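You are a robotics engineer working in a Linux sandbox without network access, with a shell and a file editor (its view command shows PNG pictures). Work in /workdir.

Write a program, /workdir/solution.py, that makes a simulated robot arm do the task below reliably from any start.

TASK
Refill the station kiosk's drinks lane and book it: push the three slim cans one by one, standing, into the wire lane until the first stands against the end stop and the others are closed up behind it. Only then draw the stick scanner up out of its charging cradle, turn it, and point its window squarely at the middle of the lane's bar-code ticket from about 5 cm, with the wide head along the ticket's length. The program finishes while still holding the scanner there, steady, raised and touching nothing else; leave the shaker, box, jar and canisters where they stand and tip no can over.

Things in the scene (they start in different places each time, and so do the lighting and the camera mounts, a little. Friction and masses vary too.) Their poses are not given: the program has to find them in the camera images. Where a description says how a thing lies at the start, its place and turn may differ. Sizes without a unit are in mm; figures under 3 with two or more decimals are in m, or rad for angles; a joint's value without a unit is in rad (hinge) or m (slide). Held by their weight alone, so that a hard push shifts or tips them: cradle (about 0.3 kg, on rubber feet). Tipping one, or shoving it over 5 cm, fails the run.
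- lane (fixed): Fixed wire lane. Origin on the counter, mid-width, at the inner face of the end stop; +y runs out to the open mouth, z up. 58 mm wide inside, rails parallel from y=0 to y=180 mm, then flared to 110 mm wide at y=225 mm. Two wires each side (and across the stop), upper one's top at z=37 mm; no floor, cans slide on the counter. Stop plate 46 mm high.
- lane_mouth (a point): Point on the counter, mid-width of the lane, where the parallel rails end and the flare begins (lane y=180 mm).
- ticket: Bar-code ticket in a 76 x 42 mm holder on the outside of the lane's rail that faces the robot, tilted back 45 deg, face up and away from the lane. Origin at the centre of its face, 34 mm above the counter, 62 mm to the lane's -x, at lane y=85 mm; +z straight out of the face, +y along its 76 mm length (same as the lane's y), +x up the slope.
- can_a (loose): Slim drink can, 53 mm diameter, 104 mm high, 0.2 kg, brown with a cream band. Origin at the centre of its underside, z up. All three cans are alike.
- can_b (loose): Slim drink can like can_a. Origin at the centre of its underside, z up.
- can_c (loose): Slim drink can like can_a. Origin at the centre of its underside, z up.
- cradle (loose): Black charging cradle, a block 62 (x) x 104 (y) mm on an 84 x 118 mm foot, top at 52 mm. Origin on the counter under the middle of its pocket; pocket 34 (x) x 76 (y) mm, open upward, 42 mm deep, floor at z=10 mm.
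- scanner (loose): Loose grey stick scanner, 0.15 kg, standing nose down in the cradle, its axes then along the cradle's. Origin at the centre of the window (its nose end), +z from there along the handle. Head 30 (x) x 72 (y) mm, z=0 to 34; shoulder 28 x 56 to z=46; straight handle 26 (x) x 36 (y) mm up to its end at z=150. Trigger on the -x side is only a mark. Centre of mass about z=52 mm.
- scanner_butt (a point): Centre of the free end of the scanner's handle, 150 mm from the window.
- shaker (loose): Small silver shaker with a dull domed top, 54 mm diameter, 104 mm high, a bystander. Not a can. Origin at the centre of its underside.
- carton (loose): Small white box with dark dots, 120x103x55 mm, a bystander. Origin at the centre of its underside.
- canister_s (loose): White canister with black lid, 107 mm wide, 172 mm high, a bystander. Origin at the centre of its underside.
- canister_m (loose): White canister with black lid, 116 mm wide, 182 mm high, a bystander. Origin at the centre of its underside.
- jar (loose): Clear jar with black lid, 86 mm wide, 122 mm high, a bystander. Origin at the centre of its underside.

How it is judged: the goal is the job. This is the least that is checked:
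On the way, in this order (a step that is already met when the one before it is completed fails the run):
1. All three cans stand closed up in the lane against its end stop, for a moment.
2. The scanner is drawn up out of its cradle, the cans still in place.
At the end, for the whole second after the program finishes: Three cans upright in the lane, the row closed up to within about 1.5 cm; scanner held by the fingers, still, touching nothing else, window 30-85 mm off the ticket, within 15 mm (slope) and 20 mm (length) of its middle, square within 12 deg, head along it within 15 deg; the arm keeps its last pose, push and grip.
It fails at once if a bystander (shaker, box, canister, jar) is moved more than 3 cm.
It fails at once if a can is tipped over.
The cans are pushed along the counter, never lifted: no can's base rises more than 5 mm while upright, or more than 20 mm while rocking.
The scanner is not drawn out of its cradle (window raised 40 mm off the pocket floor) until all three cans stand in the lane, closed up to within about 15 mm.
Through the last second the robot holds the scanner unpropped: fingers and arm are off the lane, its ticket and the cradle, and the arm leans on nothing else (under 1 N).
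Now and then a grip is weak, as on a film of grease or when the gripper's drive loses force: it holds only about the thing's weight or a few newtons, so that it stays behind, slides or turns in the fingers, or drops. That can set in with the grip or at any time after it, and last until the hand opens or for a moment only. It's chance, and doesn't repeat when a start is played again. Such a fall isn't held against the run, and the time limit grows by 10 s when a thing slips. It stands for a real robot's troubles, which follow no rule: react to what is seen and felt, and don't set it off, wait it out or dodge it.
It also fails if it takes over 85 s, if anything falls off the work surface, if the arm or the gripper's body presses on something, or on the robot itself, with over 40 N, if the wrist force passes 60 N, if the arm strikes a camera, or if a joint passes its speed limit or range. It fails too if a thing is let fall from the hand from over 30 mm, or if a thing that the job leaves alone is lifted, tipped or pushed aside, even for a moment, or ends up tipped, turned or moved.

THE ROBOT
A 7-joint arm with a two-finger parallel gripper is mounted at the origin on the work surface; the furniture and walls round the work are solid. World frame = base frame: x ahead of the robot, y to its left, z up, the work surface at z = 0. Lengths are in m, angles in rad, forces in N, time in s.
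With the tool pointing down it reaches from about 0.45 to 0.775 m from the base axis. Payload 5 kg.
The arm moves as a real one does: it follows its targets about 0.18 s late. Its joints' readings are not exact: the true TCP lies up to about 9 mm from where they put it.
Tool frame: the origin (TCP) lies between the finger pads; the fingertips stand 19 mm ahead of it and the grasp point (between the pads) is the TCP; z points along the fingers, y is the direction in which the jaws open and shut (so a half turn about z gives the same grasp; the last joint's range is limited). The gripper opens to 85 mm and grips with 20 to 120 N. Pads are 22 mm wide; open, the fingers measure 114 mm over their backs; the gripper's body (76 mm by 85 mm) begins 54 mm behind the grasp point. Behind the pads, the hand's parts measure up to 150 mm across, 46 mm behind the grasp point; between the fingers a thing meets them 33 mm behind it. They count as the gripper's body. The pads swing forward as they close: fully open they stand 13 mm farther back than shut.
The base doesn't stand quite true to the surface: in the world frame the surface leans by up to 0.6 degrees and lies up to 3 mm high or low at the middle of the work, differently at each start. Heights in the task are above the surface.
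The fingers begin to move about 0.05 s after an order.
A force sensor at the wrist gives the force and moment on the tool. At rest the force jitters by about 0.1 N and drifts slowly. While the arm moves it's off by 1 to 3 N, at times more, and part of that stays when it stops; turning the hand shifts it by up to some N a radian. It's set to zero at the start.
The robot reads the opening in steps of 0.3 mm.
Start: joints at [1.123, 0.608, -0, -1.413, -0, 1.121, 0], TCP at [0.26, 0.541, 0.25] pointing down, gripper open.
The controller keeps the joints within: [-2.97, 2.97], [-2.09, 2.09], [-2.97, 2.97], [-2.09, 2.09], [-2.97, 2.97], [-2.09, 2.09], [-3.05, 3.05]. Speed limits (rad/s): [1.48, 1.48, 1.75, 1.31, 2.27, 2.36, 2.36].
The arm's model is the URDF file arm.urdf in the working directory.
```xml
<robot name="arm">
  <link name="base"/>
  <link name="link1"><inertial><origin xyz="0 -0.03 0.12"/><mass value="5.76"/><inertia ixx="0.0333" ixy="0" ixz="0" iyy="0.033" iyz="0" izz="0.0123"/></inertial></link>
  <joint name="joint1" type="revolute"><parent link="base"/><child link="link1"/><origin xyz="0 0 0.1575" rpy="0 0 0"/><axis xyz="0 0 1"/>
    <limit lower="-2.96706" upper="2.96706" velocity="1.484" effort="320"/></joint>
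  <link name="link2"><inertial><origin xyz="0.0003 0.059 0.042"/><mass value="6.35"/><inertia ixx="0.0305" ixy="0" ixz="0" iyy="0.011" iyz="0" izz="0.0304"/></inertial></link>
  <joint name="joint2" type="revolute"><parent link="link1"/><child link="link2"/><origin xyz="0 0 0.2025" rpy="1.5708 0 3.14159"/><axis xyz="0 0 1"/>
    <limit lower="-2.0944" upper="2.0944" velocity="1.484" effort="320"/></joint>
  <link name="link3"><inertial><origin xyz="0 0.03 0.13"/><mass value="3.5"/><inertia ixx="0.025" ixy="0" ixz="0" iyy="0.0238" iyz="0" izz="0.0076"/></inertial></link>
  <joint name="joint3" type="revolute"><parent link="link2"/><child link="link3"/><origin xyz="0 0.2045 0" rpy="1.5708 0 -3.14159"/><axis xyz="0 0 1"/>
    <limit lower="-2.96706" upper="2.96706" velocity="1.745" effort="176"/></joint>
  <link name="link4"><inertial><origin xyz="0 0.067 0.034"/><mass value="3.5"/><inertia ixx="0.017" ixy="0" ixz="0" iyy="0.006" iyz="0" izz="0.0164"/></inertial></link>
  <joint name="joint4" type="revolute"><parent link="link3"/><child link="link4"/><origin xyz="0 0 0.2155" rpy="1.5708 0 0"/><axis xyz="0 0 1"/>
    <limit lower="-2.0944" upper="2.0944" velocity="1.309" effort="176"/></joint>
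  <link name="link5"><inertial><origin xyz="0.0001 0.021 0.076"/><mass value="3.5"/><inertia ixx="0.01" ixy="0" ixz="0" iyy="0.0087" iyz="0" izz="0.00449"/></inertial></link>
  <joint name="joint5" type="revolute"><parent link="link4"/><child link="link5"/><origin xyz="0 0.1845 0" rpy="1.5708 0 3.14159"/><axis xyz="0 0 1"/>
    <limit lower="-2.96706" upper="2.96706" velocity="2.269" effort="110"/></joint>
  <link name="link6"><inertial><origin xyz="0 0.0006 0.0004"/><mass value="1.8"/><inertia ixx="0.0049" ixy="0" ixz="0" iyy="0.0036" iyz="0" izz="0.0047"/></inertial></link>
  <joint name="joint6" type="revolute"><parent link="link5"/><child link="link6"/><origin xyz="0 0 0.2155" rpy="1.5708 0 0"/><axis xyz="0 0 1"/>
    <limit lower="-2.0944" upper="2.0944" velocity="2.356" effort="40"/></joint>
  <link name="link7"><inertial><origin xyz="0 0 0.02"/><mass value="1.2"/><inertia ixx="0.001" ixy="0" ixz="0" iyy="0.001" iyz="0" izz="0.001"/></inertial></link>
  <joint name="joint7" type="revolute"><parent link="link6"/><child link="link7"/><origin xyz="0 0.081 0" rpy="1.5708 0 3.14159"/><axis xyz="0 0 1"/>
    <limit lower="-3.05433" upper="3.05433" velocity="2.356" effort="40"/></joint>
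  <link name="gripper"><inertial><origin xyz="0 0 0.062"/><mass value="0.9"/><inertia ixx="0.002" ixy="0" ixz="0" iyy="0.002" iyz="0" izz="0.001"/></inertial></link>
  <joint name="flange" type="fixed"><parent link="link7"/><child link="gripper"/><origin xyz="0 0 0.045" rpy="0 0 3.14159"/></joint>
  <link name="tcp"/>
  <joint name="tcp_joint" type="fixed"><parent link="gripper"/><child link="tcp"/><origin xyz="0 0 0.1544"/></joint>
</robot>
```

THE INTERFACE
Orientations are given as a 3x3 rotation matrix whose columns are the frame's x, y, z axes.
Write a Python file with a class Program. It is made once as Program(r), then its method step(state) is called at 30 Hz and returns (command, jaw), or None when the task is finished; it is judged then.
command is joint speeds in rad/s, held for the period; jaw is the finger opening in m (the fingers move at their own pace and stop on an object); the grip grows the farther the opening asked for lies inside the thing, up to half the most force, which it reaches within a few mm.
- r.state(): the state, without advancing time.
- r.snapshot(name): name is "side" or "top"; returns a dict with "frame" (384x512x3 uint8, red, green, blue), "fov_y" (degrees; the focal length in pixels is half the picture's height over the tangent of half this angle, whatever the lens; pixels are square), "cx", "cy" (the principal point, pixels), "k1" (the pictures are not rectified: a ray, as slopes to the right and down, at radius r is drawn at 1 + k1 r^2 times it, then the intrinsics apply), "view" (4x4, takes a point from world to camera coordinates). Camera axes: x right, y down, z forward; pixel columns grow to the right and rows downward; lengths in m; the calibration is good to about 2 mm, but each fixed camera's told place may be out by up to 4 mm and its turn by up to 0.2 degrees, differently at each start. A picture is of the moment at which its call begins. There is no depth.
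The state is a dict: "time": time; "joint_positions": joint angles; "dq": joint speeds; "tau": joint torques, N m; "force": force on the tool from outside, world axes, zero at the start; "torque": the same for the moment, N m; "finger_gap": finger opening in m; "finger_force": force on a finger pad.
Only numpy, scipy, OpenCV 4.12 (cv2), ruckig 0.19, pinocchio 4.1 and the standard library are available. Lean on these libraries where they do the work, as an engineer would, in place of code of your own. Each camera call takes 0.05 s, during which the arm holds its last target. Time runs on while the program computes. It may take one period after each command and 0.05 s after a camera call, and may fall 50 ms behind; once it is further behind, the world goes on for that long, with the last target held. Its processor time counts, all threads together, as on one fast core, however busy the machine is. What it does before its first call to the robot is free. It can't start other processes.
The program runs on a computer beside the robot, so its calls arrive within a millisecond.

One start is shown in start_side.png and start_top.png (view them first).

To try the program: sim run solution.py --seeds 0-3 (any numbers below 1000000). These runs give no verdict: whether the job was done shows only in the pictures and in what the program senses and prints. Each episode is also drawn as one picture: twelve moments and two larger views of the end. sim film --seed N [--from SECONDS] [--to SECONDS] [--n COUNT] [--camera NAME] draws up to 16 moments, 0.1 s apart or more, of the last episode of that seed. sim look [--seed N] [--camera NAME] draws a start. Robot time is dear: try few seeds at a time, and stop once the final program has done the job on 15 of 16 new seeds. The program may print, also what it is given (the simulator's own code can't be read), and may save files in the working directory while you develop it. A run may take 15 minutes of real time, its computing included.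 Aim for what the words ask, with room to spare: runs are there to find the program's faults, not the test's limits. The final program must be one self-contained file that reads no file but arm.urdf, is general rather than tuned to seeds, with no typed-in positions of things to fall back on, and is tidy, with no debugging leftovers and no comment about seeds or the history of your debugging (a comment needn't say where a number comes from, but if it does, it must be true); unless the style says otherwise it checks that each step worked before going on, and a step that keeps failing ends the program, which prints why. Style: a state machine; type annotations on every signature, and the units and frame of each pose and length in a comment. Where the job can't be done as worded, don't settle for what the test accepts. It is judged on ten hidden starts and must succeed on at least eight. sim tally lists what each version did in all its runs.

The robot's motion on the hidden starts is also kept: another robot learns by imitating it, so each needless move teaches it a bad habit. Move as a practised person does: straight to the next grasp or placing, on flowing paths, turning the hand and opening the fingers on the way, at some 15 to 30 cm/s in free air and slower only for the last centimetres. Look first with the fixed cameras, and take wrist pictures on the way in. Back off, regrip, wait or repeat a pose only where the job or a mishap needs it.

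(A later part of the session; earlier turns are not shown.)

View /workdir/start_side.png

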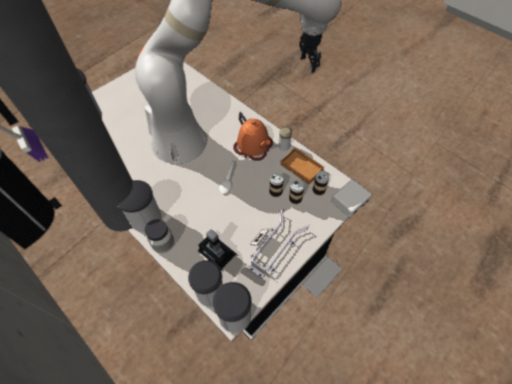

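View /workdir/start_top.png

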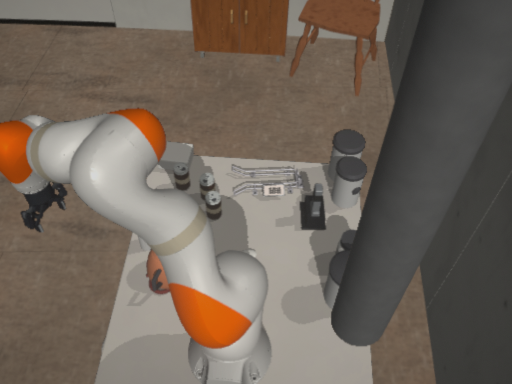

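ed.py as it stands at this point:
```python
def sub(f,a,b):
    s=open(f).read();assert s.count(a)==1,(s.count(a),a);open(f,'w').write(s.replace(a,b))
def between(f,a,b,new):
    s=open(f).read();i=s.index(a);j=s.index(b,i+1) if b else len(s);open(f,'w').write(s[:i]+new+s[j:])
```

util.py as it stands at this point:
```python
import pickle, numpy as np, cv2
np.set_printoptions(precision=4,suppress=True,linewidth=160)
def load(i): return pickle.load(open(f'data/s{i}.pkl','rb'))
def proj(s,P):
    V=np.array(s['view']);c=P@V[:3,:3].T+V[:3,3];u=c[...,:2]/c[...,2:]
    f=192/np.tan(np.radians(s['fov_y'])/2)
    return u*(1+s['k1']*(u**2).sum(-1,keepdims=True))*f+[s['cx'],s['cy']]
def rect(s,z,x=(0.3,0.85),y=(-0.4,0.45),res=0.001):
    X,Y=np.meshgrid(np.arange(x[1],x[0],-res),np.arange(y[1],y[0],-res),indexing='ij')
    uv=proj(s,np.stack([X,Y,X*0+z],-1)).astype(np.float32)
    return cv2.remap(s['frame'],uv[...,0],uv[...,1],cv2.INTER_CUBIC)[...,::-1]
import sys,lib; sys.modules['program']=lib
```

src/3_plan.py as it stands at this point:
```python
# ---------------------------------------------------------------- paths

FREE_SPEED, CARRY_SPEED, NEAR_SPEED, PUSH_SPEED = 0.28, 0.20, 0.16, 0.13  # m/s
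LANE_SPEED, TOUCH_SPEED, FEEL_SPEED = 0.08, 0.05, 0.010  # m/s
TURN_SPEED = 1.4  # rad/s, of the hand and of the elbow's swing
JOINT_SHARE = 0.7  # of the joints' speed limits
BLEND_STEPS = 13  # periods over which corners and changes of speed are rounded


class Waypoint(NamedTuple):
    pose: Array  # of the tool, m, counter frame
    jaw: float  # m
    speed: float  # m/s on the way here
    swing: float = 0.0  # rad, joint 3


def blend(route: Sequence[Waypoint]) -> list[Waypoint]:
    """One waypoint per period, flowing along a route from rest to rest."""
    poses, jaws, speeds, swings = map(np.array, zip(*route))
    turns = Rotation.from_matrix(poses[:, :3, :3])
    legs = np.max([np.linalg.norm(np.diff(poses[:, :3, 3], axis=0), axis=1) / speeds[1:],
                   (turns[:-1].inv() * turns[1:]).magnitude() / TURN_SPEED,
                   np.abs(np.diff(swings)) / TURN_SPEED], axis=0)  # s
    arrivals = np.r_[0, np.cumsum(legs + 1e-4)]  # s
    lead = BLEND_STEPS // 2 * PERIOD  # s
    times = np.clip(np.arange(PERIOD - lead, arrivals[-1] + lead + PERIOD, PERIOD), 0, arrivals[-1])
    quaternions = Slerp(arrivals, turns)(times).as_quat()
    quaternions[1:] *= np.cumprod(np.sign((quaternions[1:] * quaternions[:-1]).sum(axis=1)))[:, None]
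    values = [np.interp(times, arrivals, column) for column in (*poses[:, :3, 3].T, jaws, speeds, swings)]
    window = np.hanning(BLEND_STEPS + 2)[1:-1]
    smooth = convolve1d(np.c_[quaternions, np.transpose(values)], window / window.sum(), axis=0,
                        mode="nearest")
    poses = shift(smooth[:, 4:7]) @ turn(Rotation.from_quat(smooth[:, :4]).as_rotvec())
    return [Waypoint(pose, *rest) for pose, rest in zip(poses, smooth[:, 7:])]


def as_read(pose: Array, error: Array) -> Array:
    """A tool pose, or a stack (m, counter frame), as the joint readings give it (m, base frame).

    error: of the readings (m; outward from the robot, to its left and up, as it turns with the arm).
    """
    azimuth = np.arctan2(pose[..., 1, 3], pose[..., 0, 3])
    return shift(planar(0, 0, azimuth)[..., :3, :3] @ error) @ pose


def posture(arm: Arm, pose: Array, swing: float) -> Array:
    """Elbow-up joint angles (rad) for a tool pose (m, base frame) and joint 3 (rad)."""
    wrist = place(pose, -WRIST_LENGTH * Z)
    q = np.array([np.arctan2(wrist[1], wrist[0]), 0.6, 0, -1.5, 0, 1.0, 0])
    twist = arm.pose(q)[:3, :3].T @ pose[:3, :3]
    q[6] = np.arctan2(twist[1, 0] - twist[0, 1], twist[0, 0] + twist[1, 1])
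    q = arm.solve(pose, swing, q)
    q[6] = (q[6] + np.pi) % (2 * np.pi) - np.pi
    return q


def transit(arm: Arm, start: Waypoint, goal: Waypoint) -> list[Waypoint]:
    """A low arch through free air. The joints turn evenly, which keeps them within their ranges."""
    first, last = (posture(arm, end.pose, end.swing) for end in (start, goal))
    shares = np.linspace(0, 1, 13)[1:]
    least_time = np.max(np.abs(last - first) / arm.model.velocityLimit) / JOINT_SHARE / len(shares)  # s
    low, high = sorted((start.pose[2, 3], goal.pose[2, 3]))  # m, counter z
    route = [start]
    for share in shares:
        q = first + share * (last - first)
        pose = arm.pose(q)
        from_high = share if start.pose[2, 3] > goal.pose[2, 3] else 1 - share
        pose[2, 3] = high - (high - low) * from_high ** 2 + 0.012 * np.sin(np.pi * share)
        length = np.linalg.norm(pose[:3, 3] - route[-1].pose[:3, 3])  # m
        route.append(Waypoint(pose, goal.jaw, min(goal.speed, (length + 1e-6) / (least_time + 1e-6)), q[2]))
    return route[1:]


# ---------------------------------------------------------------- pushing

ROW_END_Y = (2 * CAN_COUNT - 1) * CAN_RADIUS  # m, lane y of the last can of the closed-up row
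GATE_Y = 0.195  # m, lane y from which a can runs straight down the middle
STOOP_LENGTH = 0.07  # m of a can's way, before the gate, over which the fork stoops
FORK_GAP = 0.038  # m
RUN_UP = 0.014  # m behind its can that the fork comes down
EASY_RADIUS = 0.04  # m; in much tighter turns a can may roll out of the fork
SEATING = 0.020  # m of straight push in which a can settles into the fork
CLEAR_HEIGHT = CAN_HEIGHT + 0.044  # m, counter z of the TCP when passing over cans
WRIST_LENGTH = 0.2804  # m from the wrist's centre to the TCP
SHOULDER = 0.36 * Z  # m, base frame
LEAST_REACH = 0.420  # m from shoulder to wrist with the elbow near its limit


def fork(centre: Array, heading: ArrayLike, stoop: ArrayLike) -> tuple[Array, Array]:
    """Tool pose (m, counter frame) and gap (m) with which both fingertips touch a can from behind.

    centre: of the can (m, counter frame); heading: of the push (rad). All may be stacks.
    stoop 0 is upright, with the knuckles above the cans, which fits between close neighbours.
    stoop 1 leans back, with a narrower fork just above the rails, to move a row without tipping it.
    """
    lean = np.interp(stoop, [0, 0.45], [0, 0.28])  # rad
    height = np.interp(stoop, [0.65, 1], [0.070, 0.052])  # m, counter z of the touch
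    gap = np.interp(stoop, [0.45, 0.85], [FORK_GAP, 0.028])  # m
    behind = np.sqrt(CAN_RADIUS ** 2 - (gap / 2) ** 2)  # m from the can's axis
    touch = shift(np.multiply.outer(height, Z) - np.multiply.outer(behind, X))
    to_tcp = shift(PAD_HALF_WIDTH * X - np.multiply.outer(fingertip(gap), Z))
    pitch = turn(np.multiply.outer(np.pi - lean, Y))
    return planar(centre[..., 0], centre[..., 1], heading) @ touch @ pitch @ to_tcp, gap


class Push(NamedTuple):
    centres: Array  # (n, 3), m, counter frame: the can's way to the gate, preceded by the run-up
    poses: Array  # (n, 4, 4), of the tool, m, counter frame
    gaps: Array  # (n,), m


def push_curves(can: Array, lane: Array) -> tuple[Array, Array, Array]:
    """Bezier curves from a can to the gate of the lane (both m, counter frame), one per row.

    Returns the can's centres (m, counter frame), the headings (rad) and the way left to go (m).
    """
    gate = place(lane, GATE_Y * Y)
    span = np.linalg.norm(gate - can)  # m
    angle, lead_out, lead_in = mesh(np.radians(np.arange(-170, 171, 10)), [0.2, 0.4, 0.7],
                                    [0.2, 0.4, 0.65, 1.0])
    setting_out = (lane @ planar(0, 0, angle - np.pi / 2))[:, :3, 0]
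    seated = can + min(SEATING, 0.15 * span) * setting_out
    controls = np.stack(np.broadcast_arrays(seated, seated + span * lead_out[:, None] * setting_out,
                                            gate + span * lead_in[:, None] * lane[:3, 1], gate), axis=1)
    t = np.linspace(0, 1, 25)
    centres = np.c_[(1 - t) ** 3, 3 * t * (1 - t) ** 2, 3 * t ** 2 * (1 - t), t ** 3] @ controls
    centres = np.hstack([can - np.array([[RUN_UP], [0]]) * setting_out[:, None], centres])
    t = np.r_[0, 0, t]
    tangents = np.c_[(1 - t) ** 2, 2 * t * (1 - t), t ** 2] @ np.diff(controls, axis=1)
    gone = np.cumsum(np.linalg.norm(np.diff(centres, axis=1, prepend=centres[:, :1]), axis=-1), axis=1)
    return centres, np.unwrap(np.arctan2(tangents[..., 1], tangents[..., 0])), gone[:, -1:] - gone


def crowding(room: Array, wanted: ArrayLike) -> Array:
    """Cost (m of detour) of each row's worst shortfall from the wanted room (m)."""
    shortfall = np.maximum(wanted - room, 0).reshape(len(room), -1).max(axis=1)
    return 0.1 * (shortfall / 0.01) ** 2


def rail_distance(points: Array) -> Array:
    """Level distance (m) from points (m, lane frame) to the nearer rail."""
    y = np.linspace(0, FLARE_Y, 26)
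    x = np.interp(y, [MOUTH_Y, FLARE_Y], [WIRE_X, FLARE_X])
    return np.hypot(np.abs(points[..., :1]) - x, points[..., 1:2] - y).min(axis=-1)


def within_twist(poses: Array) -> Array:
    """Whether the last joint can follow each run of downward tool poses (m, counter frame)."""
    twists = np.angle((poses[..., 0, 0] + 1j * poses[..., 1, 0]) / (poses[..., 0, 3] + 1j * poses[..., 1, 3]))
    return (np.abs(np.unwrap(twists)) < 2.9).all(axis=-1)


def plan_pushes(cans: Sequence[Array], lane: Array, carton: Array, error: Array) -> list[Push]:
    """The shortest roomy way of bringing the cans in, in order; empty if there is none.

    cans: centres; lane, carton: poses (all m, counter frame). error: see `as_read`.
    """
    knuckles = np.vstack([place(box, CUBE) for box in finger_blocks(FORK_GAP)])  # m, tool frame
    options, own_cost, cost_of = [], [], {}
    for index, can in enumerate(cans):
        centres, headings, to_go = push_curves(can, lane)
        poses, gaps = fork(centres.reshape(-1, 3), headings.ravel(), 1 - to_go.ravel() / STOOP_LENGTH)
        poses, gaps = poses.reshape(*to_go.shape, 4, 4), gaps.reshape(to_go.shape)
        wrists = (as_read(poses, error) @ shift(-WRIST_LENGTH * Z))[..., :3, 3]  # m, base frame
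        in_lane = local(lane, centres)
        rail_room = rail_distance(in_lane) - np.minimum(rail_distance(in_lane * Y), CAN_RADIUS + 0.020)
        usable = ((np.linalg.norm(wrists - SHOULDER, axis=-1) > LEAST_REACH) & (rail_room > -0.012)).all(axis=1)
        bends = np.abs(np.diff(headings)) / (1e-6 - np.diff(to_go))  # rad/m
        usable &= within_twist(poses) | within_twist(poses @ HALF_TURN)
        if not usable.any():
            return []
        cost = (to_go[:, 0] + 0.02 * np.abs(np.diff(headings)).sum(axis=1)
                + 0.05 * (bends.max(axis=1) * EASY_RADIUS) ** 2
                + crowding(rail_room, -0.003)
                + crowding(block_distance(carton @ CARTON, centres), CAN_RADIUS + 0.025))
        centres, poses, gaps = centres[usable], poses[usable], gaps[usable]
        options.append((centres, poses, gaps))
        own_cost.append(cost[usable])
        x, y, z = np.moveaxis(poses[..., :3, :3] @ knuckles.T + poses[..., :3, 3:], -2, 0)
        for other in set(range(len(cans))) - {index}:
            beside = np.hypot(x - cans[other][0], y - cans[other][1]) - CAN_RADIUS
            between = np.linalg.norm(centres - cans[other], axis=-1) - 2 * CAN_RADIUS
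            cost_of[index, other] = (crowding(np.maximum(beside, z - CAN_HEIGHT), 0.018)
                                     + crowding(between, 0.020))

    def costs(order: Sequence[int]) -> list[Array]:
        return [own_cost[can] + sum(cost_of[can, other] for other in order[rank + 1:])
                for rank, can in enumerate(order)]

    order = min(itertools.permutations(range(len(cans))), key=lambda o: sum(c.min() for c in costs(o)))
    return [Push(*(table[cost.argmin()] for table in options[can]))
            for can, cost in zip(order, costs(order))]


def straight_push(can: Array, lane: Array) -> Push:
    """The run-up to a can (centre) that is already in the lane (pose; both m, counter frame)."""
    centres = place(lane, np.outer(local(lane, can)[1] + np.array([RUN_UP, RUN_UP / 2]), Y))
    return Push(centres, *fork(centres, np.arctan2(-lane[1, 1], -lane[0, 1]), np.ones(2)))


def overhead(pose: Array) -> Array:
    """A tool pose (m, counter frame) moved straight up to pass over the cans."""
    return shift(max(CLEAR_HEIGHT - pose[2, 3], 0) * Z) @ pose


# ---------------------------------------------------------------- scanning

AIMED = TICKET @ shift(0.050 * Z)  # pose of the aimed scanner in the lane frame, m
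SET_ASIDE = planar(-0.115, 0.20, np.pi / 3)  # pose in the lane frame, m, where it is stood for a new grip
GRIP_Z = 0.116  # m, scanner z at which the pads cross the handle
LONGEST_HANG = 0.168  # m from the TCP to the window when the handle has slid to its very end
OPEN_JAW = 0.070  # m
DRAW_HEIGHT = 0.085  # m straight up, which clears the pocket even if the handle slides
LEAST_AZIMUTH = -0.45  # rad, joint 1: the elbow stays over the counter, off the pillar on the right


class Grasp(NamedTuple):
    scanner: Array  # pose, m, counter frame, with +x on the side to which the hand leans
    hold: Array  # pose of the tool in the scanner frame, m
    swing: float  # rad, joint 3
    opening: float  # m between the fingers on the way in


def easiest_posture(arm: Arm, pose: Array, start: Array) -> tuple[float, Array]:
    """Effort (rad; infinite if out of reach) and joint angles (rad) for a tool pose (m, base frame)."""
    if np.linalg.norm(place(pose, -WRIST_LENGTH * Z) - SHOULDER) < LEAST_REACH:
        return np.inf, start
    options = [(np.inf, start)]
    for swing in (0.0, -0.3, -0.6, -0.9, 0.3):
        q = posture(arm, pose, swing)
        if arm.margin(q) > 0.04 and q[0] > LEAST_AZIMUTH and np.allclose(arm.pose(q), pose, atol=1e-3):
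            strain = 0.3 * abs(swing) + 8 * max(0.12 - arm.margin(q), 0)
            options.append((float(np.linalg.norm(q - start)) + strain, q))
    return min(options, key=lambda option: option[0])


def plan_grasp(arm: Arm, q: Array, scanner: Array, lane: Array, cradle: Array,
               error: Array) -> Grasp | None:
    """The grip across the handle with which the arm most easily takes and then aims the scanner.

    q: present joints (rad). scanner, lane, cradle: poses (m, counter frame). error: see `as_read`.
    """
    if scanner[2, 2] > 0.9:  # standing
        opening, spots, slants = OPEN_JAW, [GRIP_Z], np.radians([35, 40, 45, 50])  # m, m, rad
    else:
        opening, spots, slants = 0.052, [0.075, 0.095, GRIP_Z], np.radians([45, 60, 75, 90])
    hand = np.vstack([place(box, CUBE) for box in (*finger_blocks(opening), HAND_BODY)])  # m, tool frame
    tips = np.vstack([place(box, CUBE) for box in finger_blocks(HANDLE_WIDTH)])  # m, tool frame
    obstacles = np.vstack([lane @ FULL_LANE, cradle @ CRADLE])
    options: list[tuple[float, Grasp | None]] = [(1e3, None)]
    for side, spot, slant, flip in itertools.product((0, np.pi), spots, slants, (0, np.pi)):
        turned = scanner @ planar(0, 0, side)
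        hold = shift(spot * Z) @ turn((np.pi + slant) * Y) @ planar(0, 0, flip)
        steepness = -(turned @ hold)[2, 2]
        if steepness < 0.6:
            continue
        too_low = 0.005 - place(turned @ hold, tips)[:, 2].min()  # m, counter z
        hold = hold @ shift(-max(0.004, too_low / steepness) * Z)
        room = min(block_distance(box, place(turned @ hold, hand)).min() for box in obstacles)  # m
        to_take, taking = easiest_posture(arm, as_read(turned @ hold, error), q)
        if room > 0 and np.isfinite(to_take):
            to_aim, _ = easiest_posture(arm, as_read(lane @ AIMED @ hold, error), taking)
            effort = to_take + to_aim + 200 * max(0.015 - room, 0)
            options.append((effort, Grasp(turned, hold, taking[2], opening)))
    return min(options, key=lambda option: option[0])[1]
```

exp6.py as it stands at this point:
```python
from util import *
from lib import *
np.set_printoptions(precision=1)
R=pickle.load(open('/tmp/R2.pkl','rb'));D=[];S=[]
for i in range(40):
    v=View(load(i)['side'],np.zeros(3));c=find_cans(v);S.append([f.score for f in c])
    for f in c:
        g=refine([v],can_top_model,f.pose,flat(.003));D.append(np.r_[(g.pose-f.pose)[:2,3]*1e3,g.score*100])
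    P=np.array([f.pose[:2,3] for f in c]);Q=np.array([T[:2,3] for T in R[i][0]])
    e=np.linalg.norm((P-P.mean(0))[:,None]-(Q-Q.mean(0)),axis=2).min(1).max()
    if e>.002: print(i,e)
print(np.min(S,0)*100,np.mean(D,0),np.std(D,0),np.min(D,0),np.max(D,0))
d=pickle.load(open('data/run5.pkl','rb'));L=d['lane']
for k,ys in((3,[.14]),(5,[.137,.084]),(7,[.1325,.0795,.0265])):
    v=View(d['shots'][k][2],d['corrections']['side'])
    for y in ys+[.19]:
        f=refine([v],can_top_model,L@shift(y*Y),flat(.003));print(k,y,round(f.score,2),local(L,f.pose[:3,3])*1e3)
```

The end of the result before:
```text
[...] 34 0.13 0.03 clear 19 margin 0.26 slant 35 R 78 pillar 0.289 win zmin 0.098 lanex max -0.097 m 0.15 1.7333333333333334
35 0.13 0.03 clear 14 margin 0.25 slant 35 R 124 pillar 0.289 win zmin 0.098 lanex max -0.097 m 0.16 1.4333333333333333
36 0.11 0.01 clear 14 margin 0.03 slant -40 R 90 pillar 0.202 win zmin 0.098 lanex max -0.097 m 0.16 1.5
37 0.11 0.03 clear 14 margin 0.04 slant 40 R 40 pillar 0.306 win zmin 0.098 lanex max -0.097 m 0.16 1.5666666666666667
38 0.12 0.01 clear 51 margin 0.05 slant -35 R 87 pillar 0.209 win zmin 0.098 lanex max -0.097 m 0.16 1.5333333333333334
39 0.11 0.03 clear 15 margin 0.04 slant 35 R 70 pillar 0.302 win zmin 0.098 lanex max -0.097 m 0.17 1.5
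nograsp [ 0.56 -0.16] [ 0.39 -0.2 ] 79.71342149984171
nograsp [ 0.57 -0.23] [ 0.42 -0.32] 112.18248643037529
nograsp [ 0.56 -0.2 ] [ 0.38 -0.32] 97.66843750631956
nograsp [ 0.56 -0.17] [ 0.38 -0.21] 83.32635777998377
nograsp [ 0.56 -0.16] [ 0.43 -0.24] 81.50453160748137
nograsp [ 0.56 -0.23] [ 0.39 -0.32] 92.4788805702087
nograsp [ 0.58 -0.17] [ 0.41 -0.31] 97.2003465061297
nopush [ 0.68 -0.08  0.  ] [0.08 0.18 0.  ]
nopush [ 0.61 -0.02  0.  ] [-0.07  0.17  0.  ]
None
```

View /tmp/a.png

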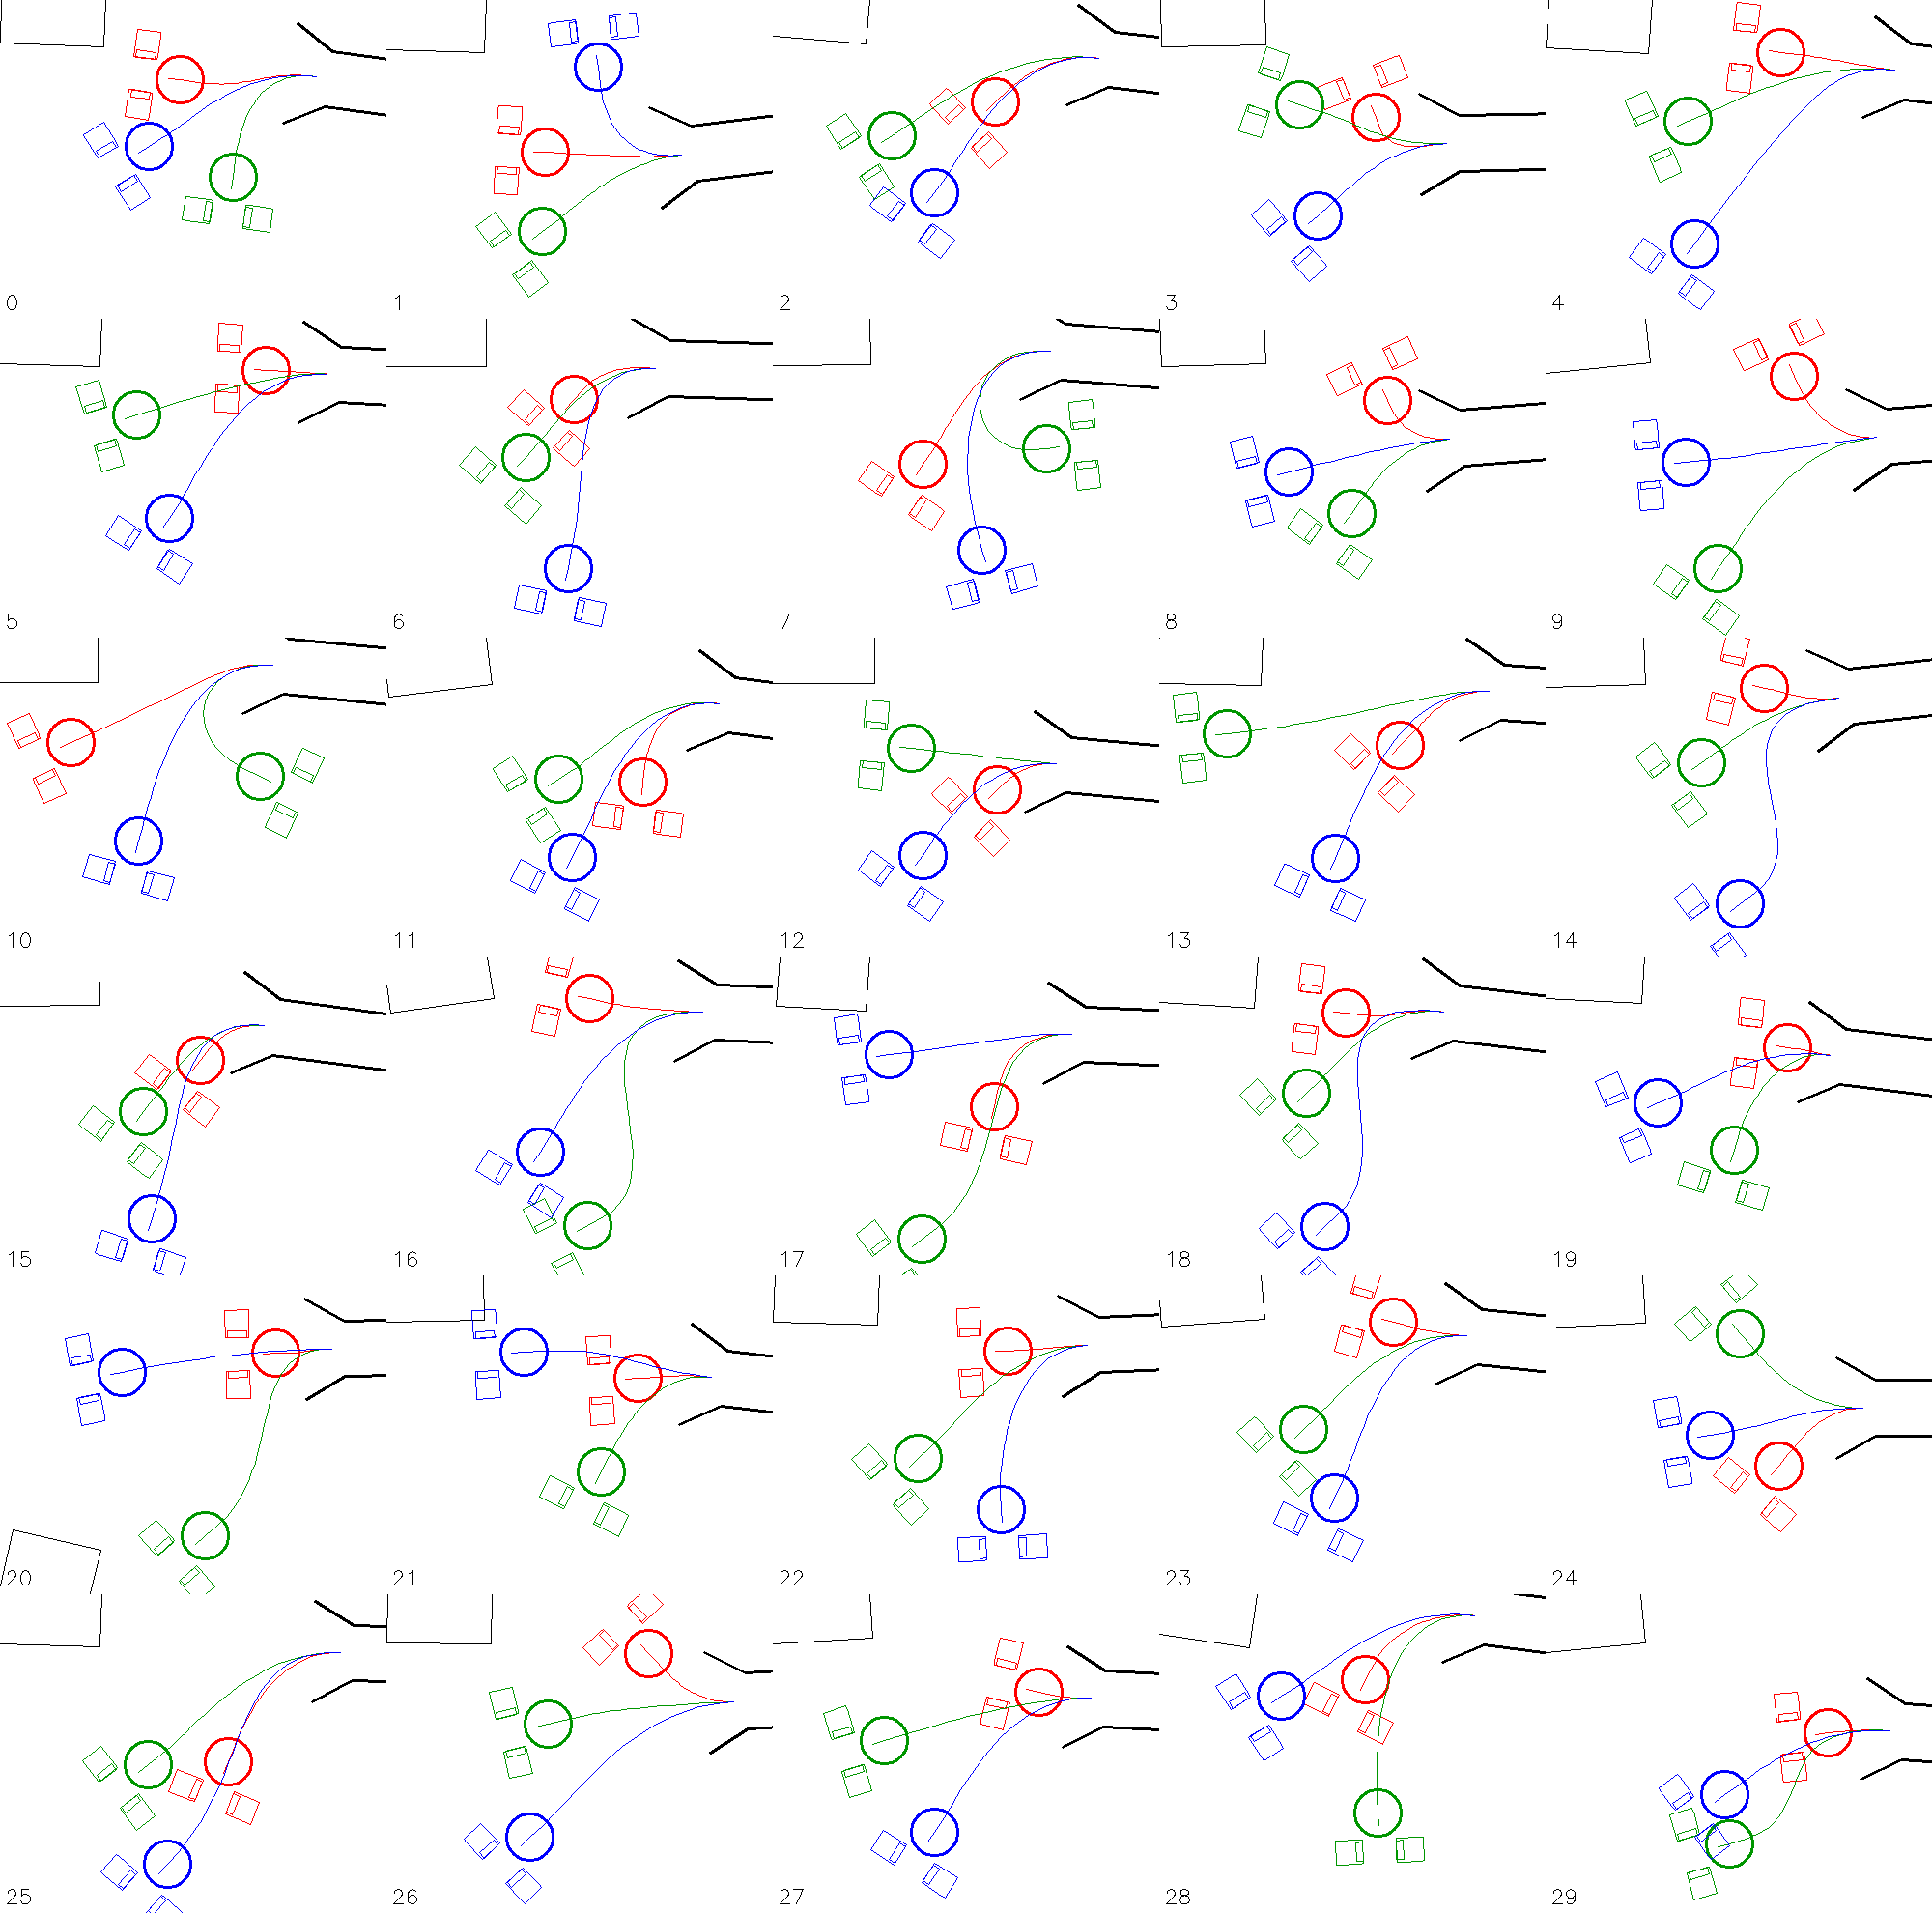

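```bash
cd /workdir; python - <<'E'
from ed import *
f='src/3_plan.py'
sub(f,"RUN_UP = 0.014","RUN_UP = 0.012")
sub(f,"""            cost_of[index, other] = (crowding(np.maximum(beside, z - CAN_HEIGHT), 0.018)
                                     + crowding(between, 0.020))""","""            hand_room = np.maximum(beside, 2.5 * (z - CAN_HEIGHT))  # m; less will do above a can
            cost_of[index, other] = 3 * crowding(hand_room, 0.017) + crowding(between, 0.020)""")
sub(f,"np.radians([35, 40, 45, 50])","np.radians([35, 40, 45, 50, 55])")
sub(f,"(0.0, -0.3, -0.6, -0.9, 0.3)","(0.0, -0.3, -0.6, -0.9, -1.2, 0.3)")
sub(f,"effort = to_take + to_aim + 200 * max(0.015 - room, 0)","effort = to_take + to_aim + 200 * max(0.015 - room, 0) + 30 * max(0.64 - steepness, 0)")
sub(f,"if steepness < 0.6:","if steepness < 0.55:  # any flatter, the hand would not pass over the jar and canisters")
E
cat src/[1234]*.py > lib.py; python exp5.py | cut -c1-68 | awk '!/clear/ || $5<16 || $9>50 || $9<-50'; python - <<'E'
from util import *
from lib import *
arm=Arm();d=pickle.load(open('data/run5.pkl','rb'));S=d['scanner'];print(S,d['cradle'][:2,3])
for side in(0,np.pi):
 for spot in (.075,.095,.116,.135):
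  for sl in(45,60,75,90,100):
    T=S@planar(0,0,side);h=shift(spot*Z)@turn((np.pi+np.radians(sl))*Y)@shift(-.012*Z)@HALF_TURN
    if (T@h)[2,2]>0: continue
    hand=np.vstack([place(T@h@b,CUBE) for b in finger_blocks(.052)])
    print(spot,sl,'%.3f'%min(block_distance(b,hand).min() for b in d['cradle']@CRADLE),easiest_posture(arm,T@h,d['q'])[0],easiest_posture(arm,d['lane']@AIMED@h,d['q'])[0])
E
```

```text
[[ 1.    0.    0.    0.6 ]
 [ 0.   -1.    0.   -0.  ]
 [ 0.   -0.   -1.    0.26]
 [ 0.    0.    0.    1.  ]]
0 0.26 0.04 clear 11 margin 0.23 slant 45 R 75 pillar 0.306 win zmin
1 0.11 0.03 clear 14 margin 0.19 slant 50 R 67 pillar 0.303 win zmin
2 0.13 0.04 clear 13 margin 0.28 slant 40 R 110 pillar 0.311 win zmi
3 0.11 0.03 clear 12 margin 0.23 slant 50 R 29 pillar 0.313 win zmin
6 0.10 0.04 clear 6 margin 0.03 slant 35 R 58 pillar 0.306 win zmin 
7 0.08 0.02 clear 12 margin 0.06 slant -35 R 51 pillar 0.234 win zmi
8 0.10 0.02 clear 14 margin 0.24 slant -50 R 51 pillar 0.205 win zmi
11 0.11 0.05 clear 12 margin 0.15 slant 40 R 59 pillar 0.304 win zmi
15 0.08 0.02 clear 5 margin 0.04 slant -45 R 61 pillar 0.193 win zmi
18 0.11 0.04 clear 14 margin 0.04 slant 40 R 45 pillar 0.311 win zmi
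23 0.12 0.02 clear 14 margin 0.14 slant -40 R 81 pillar 0.190 win zm
24 0.12 0.03 clear 14 margin 0.22 slant 50 R 81 pillar 0.301 win zmi
25 0.10 0.04 clear 12 margin 0.03 slant 35 R 82 pillar 0.309 win zmi
28 0.11 0.04 clear 13 margin 0.09 slant 35 R 79 pillar 0.285 win zmi
29 0.11 0.02 clear -2 margin 0.12 slant -50 R 61 pillar 0.206 win zm
30 0.14 0.02 clear 12 margin 0.13 slant -45 R 83 pillar 0.213 win zm
31 0.11 0.02 clear 14 margin 0.11 slant -35 R 66 pillar 0.192 win zm
33 0.11 0.04 clear 14 margin 0.16 slant 45 R 78 pillar 0.292 win zmi
34 0.12 0.04 clear 14 margin 0.27 slant 35 R 78 pillar 0.289 win zmi
35 0.12 0.04 clear 14 margin 0.25 slant 35 R 124 pillar 0.289 win zm
36 0.11 0.02 clear 14 margin 0.03 slant -40 R 94 pillar 0.202 win zm
37 0.10 0.04 clear 14 margin 0.03 slant 40 R 41 pillar 0.306 win zmi
nograsp [ 0.57 -0.23] [ 0.42 -0.32] 112.18248643037529
nograsp [ 0.56 -0.2 ] [ 0.38 -0.32] 97.66843750631956
nograsp [ 0.56 -0.23] [ 0.39 -0.32] 92.4788805702087
nograsp [ 0.58 -0.17] [ 0.41 -0.31] 97.2003465061297
nopush [ 0.68 -0.08  0.  ] [0.08 0.18 0.  ]
nopush [ 0.61 -0.02  0.  ] [-0.07  0.17  0.  ]
[[-0.0148  0.1396 -0.9901  0.5362]
 [ 0.1088 -0.9841 -0.1404 -0.1511]
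 [-0.994  -0.1098 -0.0007  0.013 ]
 [ 0.      0.      0.      1.    ]] [ 0.4432 -0.2376]
0.075 45 0.000 inf 0.9940990811843363
0.075 60 0.000 inf 0.8455385152906176
0.075 75 0.000 2.5869365176222185 0.9566763156540649
0.075 90 0.000 1.3774934309941826 1.2763241811643569
0.075 100 0.000 1.146896181076344 inf
0.095 45 0.000 inf 1.0124910053339635
0.095 60 0.000 inf 0.8503951390883197
0.095 75 0.000 3.0512492791393586 0.9331135346243534
0.095 90 0.000 1.4329525681167163 1.217912804872582
0.095 100 0.000 1.1878010273596145 1.994104260549976
0.116 45 0.000 inf 1.0341469434233406
0.116 60 0.000 inf 0.8606380377653863
0.116 75 0.000 inf 0.9162166466831614
0.116 90 0.000 1.4939975247851227 1.1676434963217963
0.116 100 0.000 1.2345338086784465 1.6806053679648358
0.135 45 0.000 inf 1.0556253892475207
0.135 60 0.000 inf 0.8740011304226857
0.135 75 0.000 inf 0.9074057339396727
0.135 90 0.000 1.7911893603476678 1.1308229006493395
0.135 100 0.000 1.2796710011319652 1.4487506697956143
```

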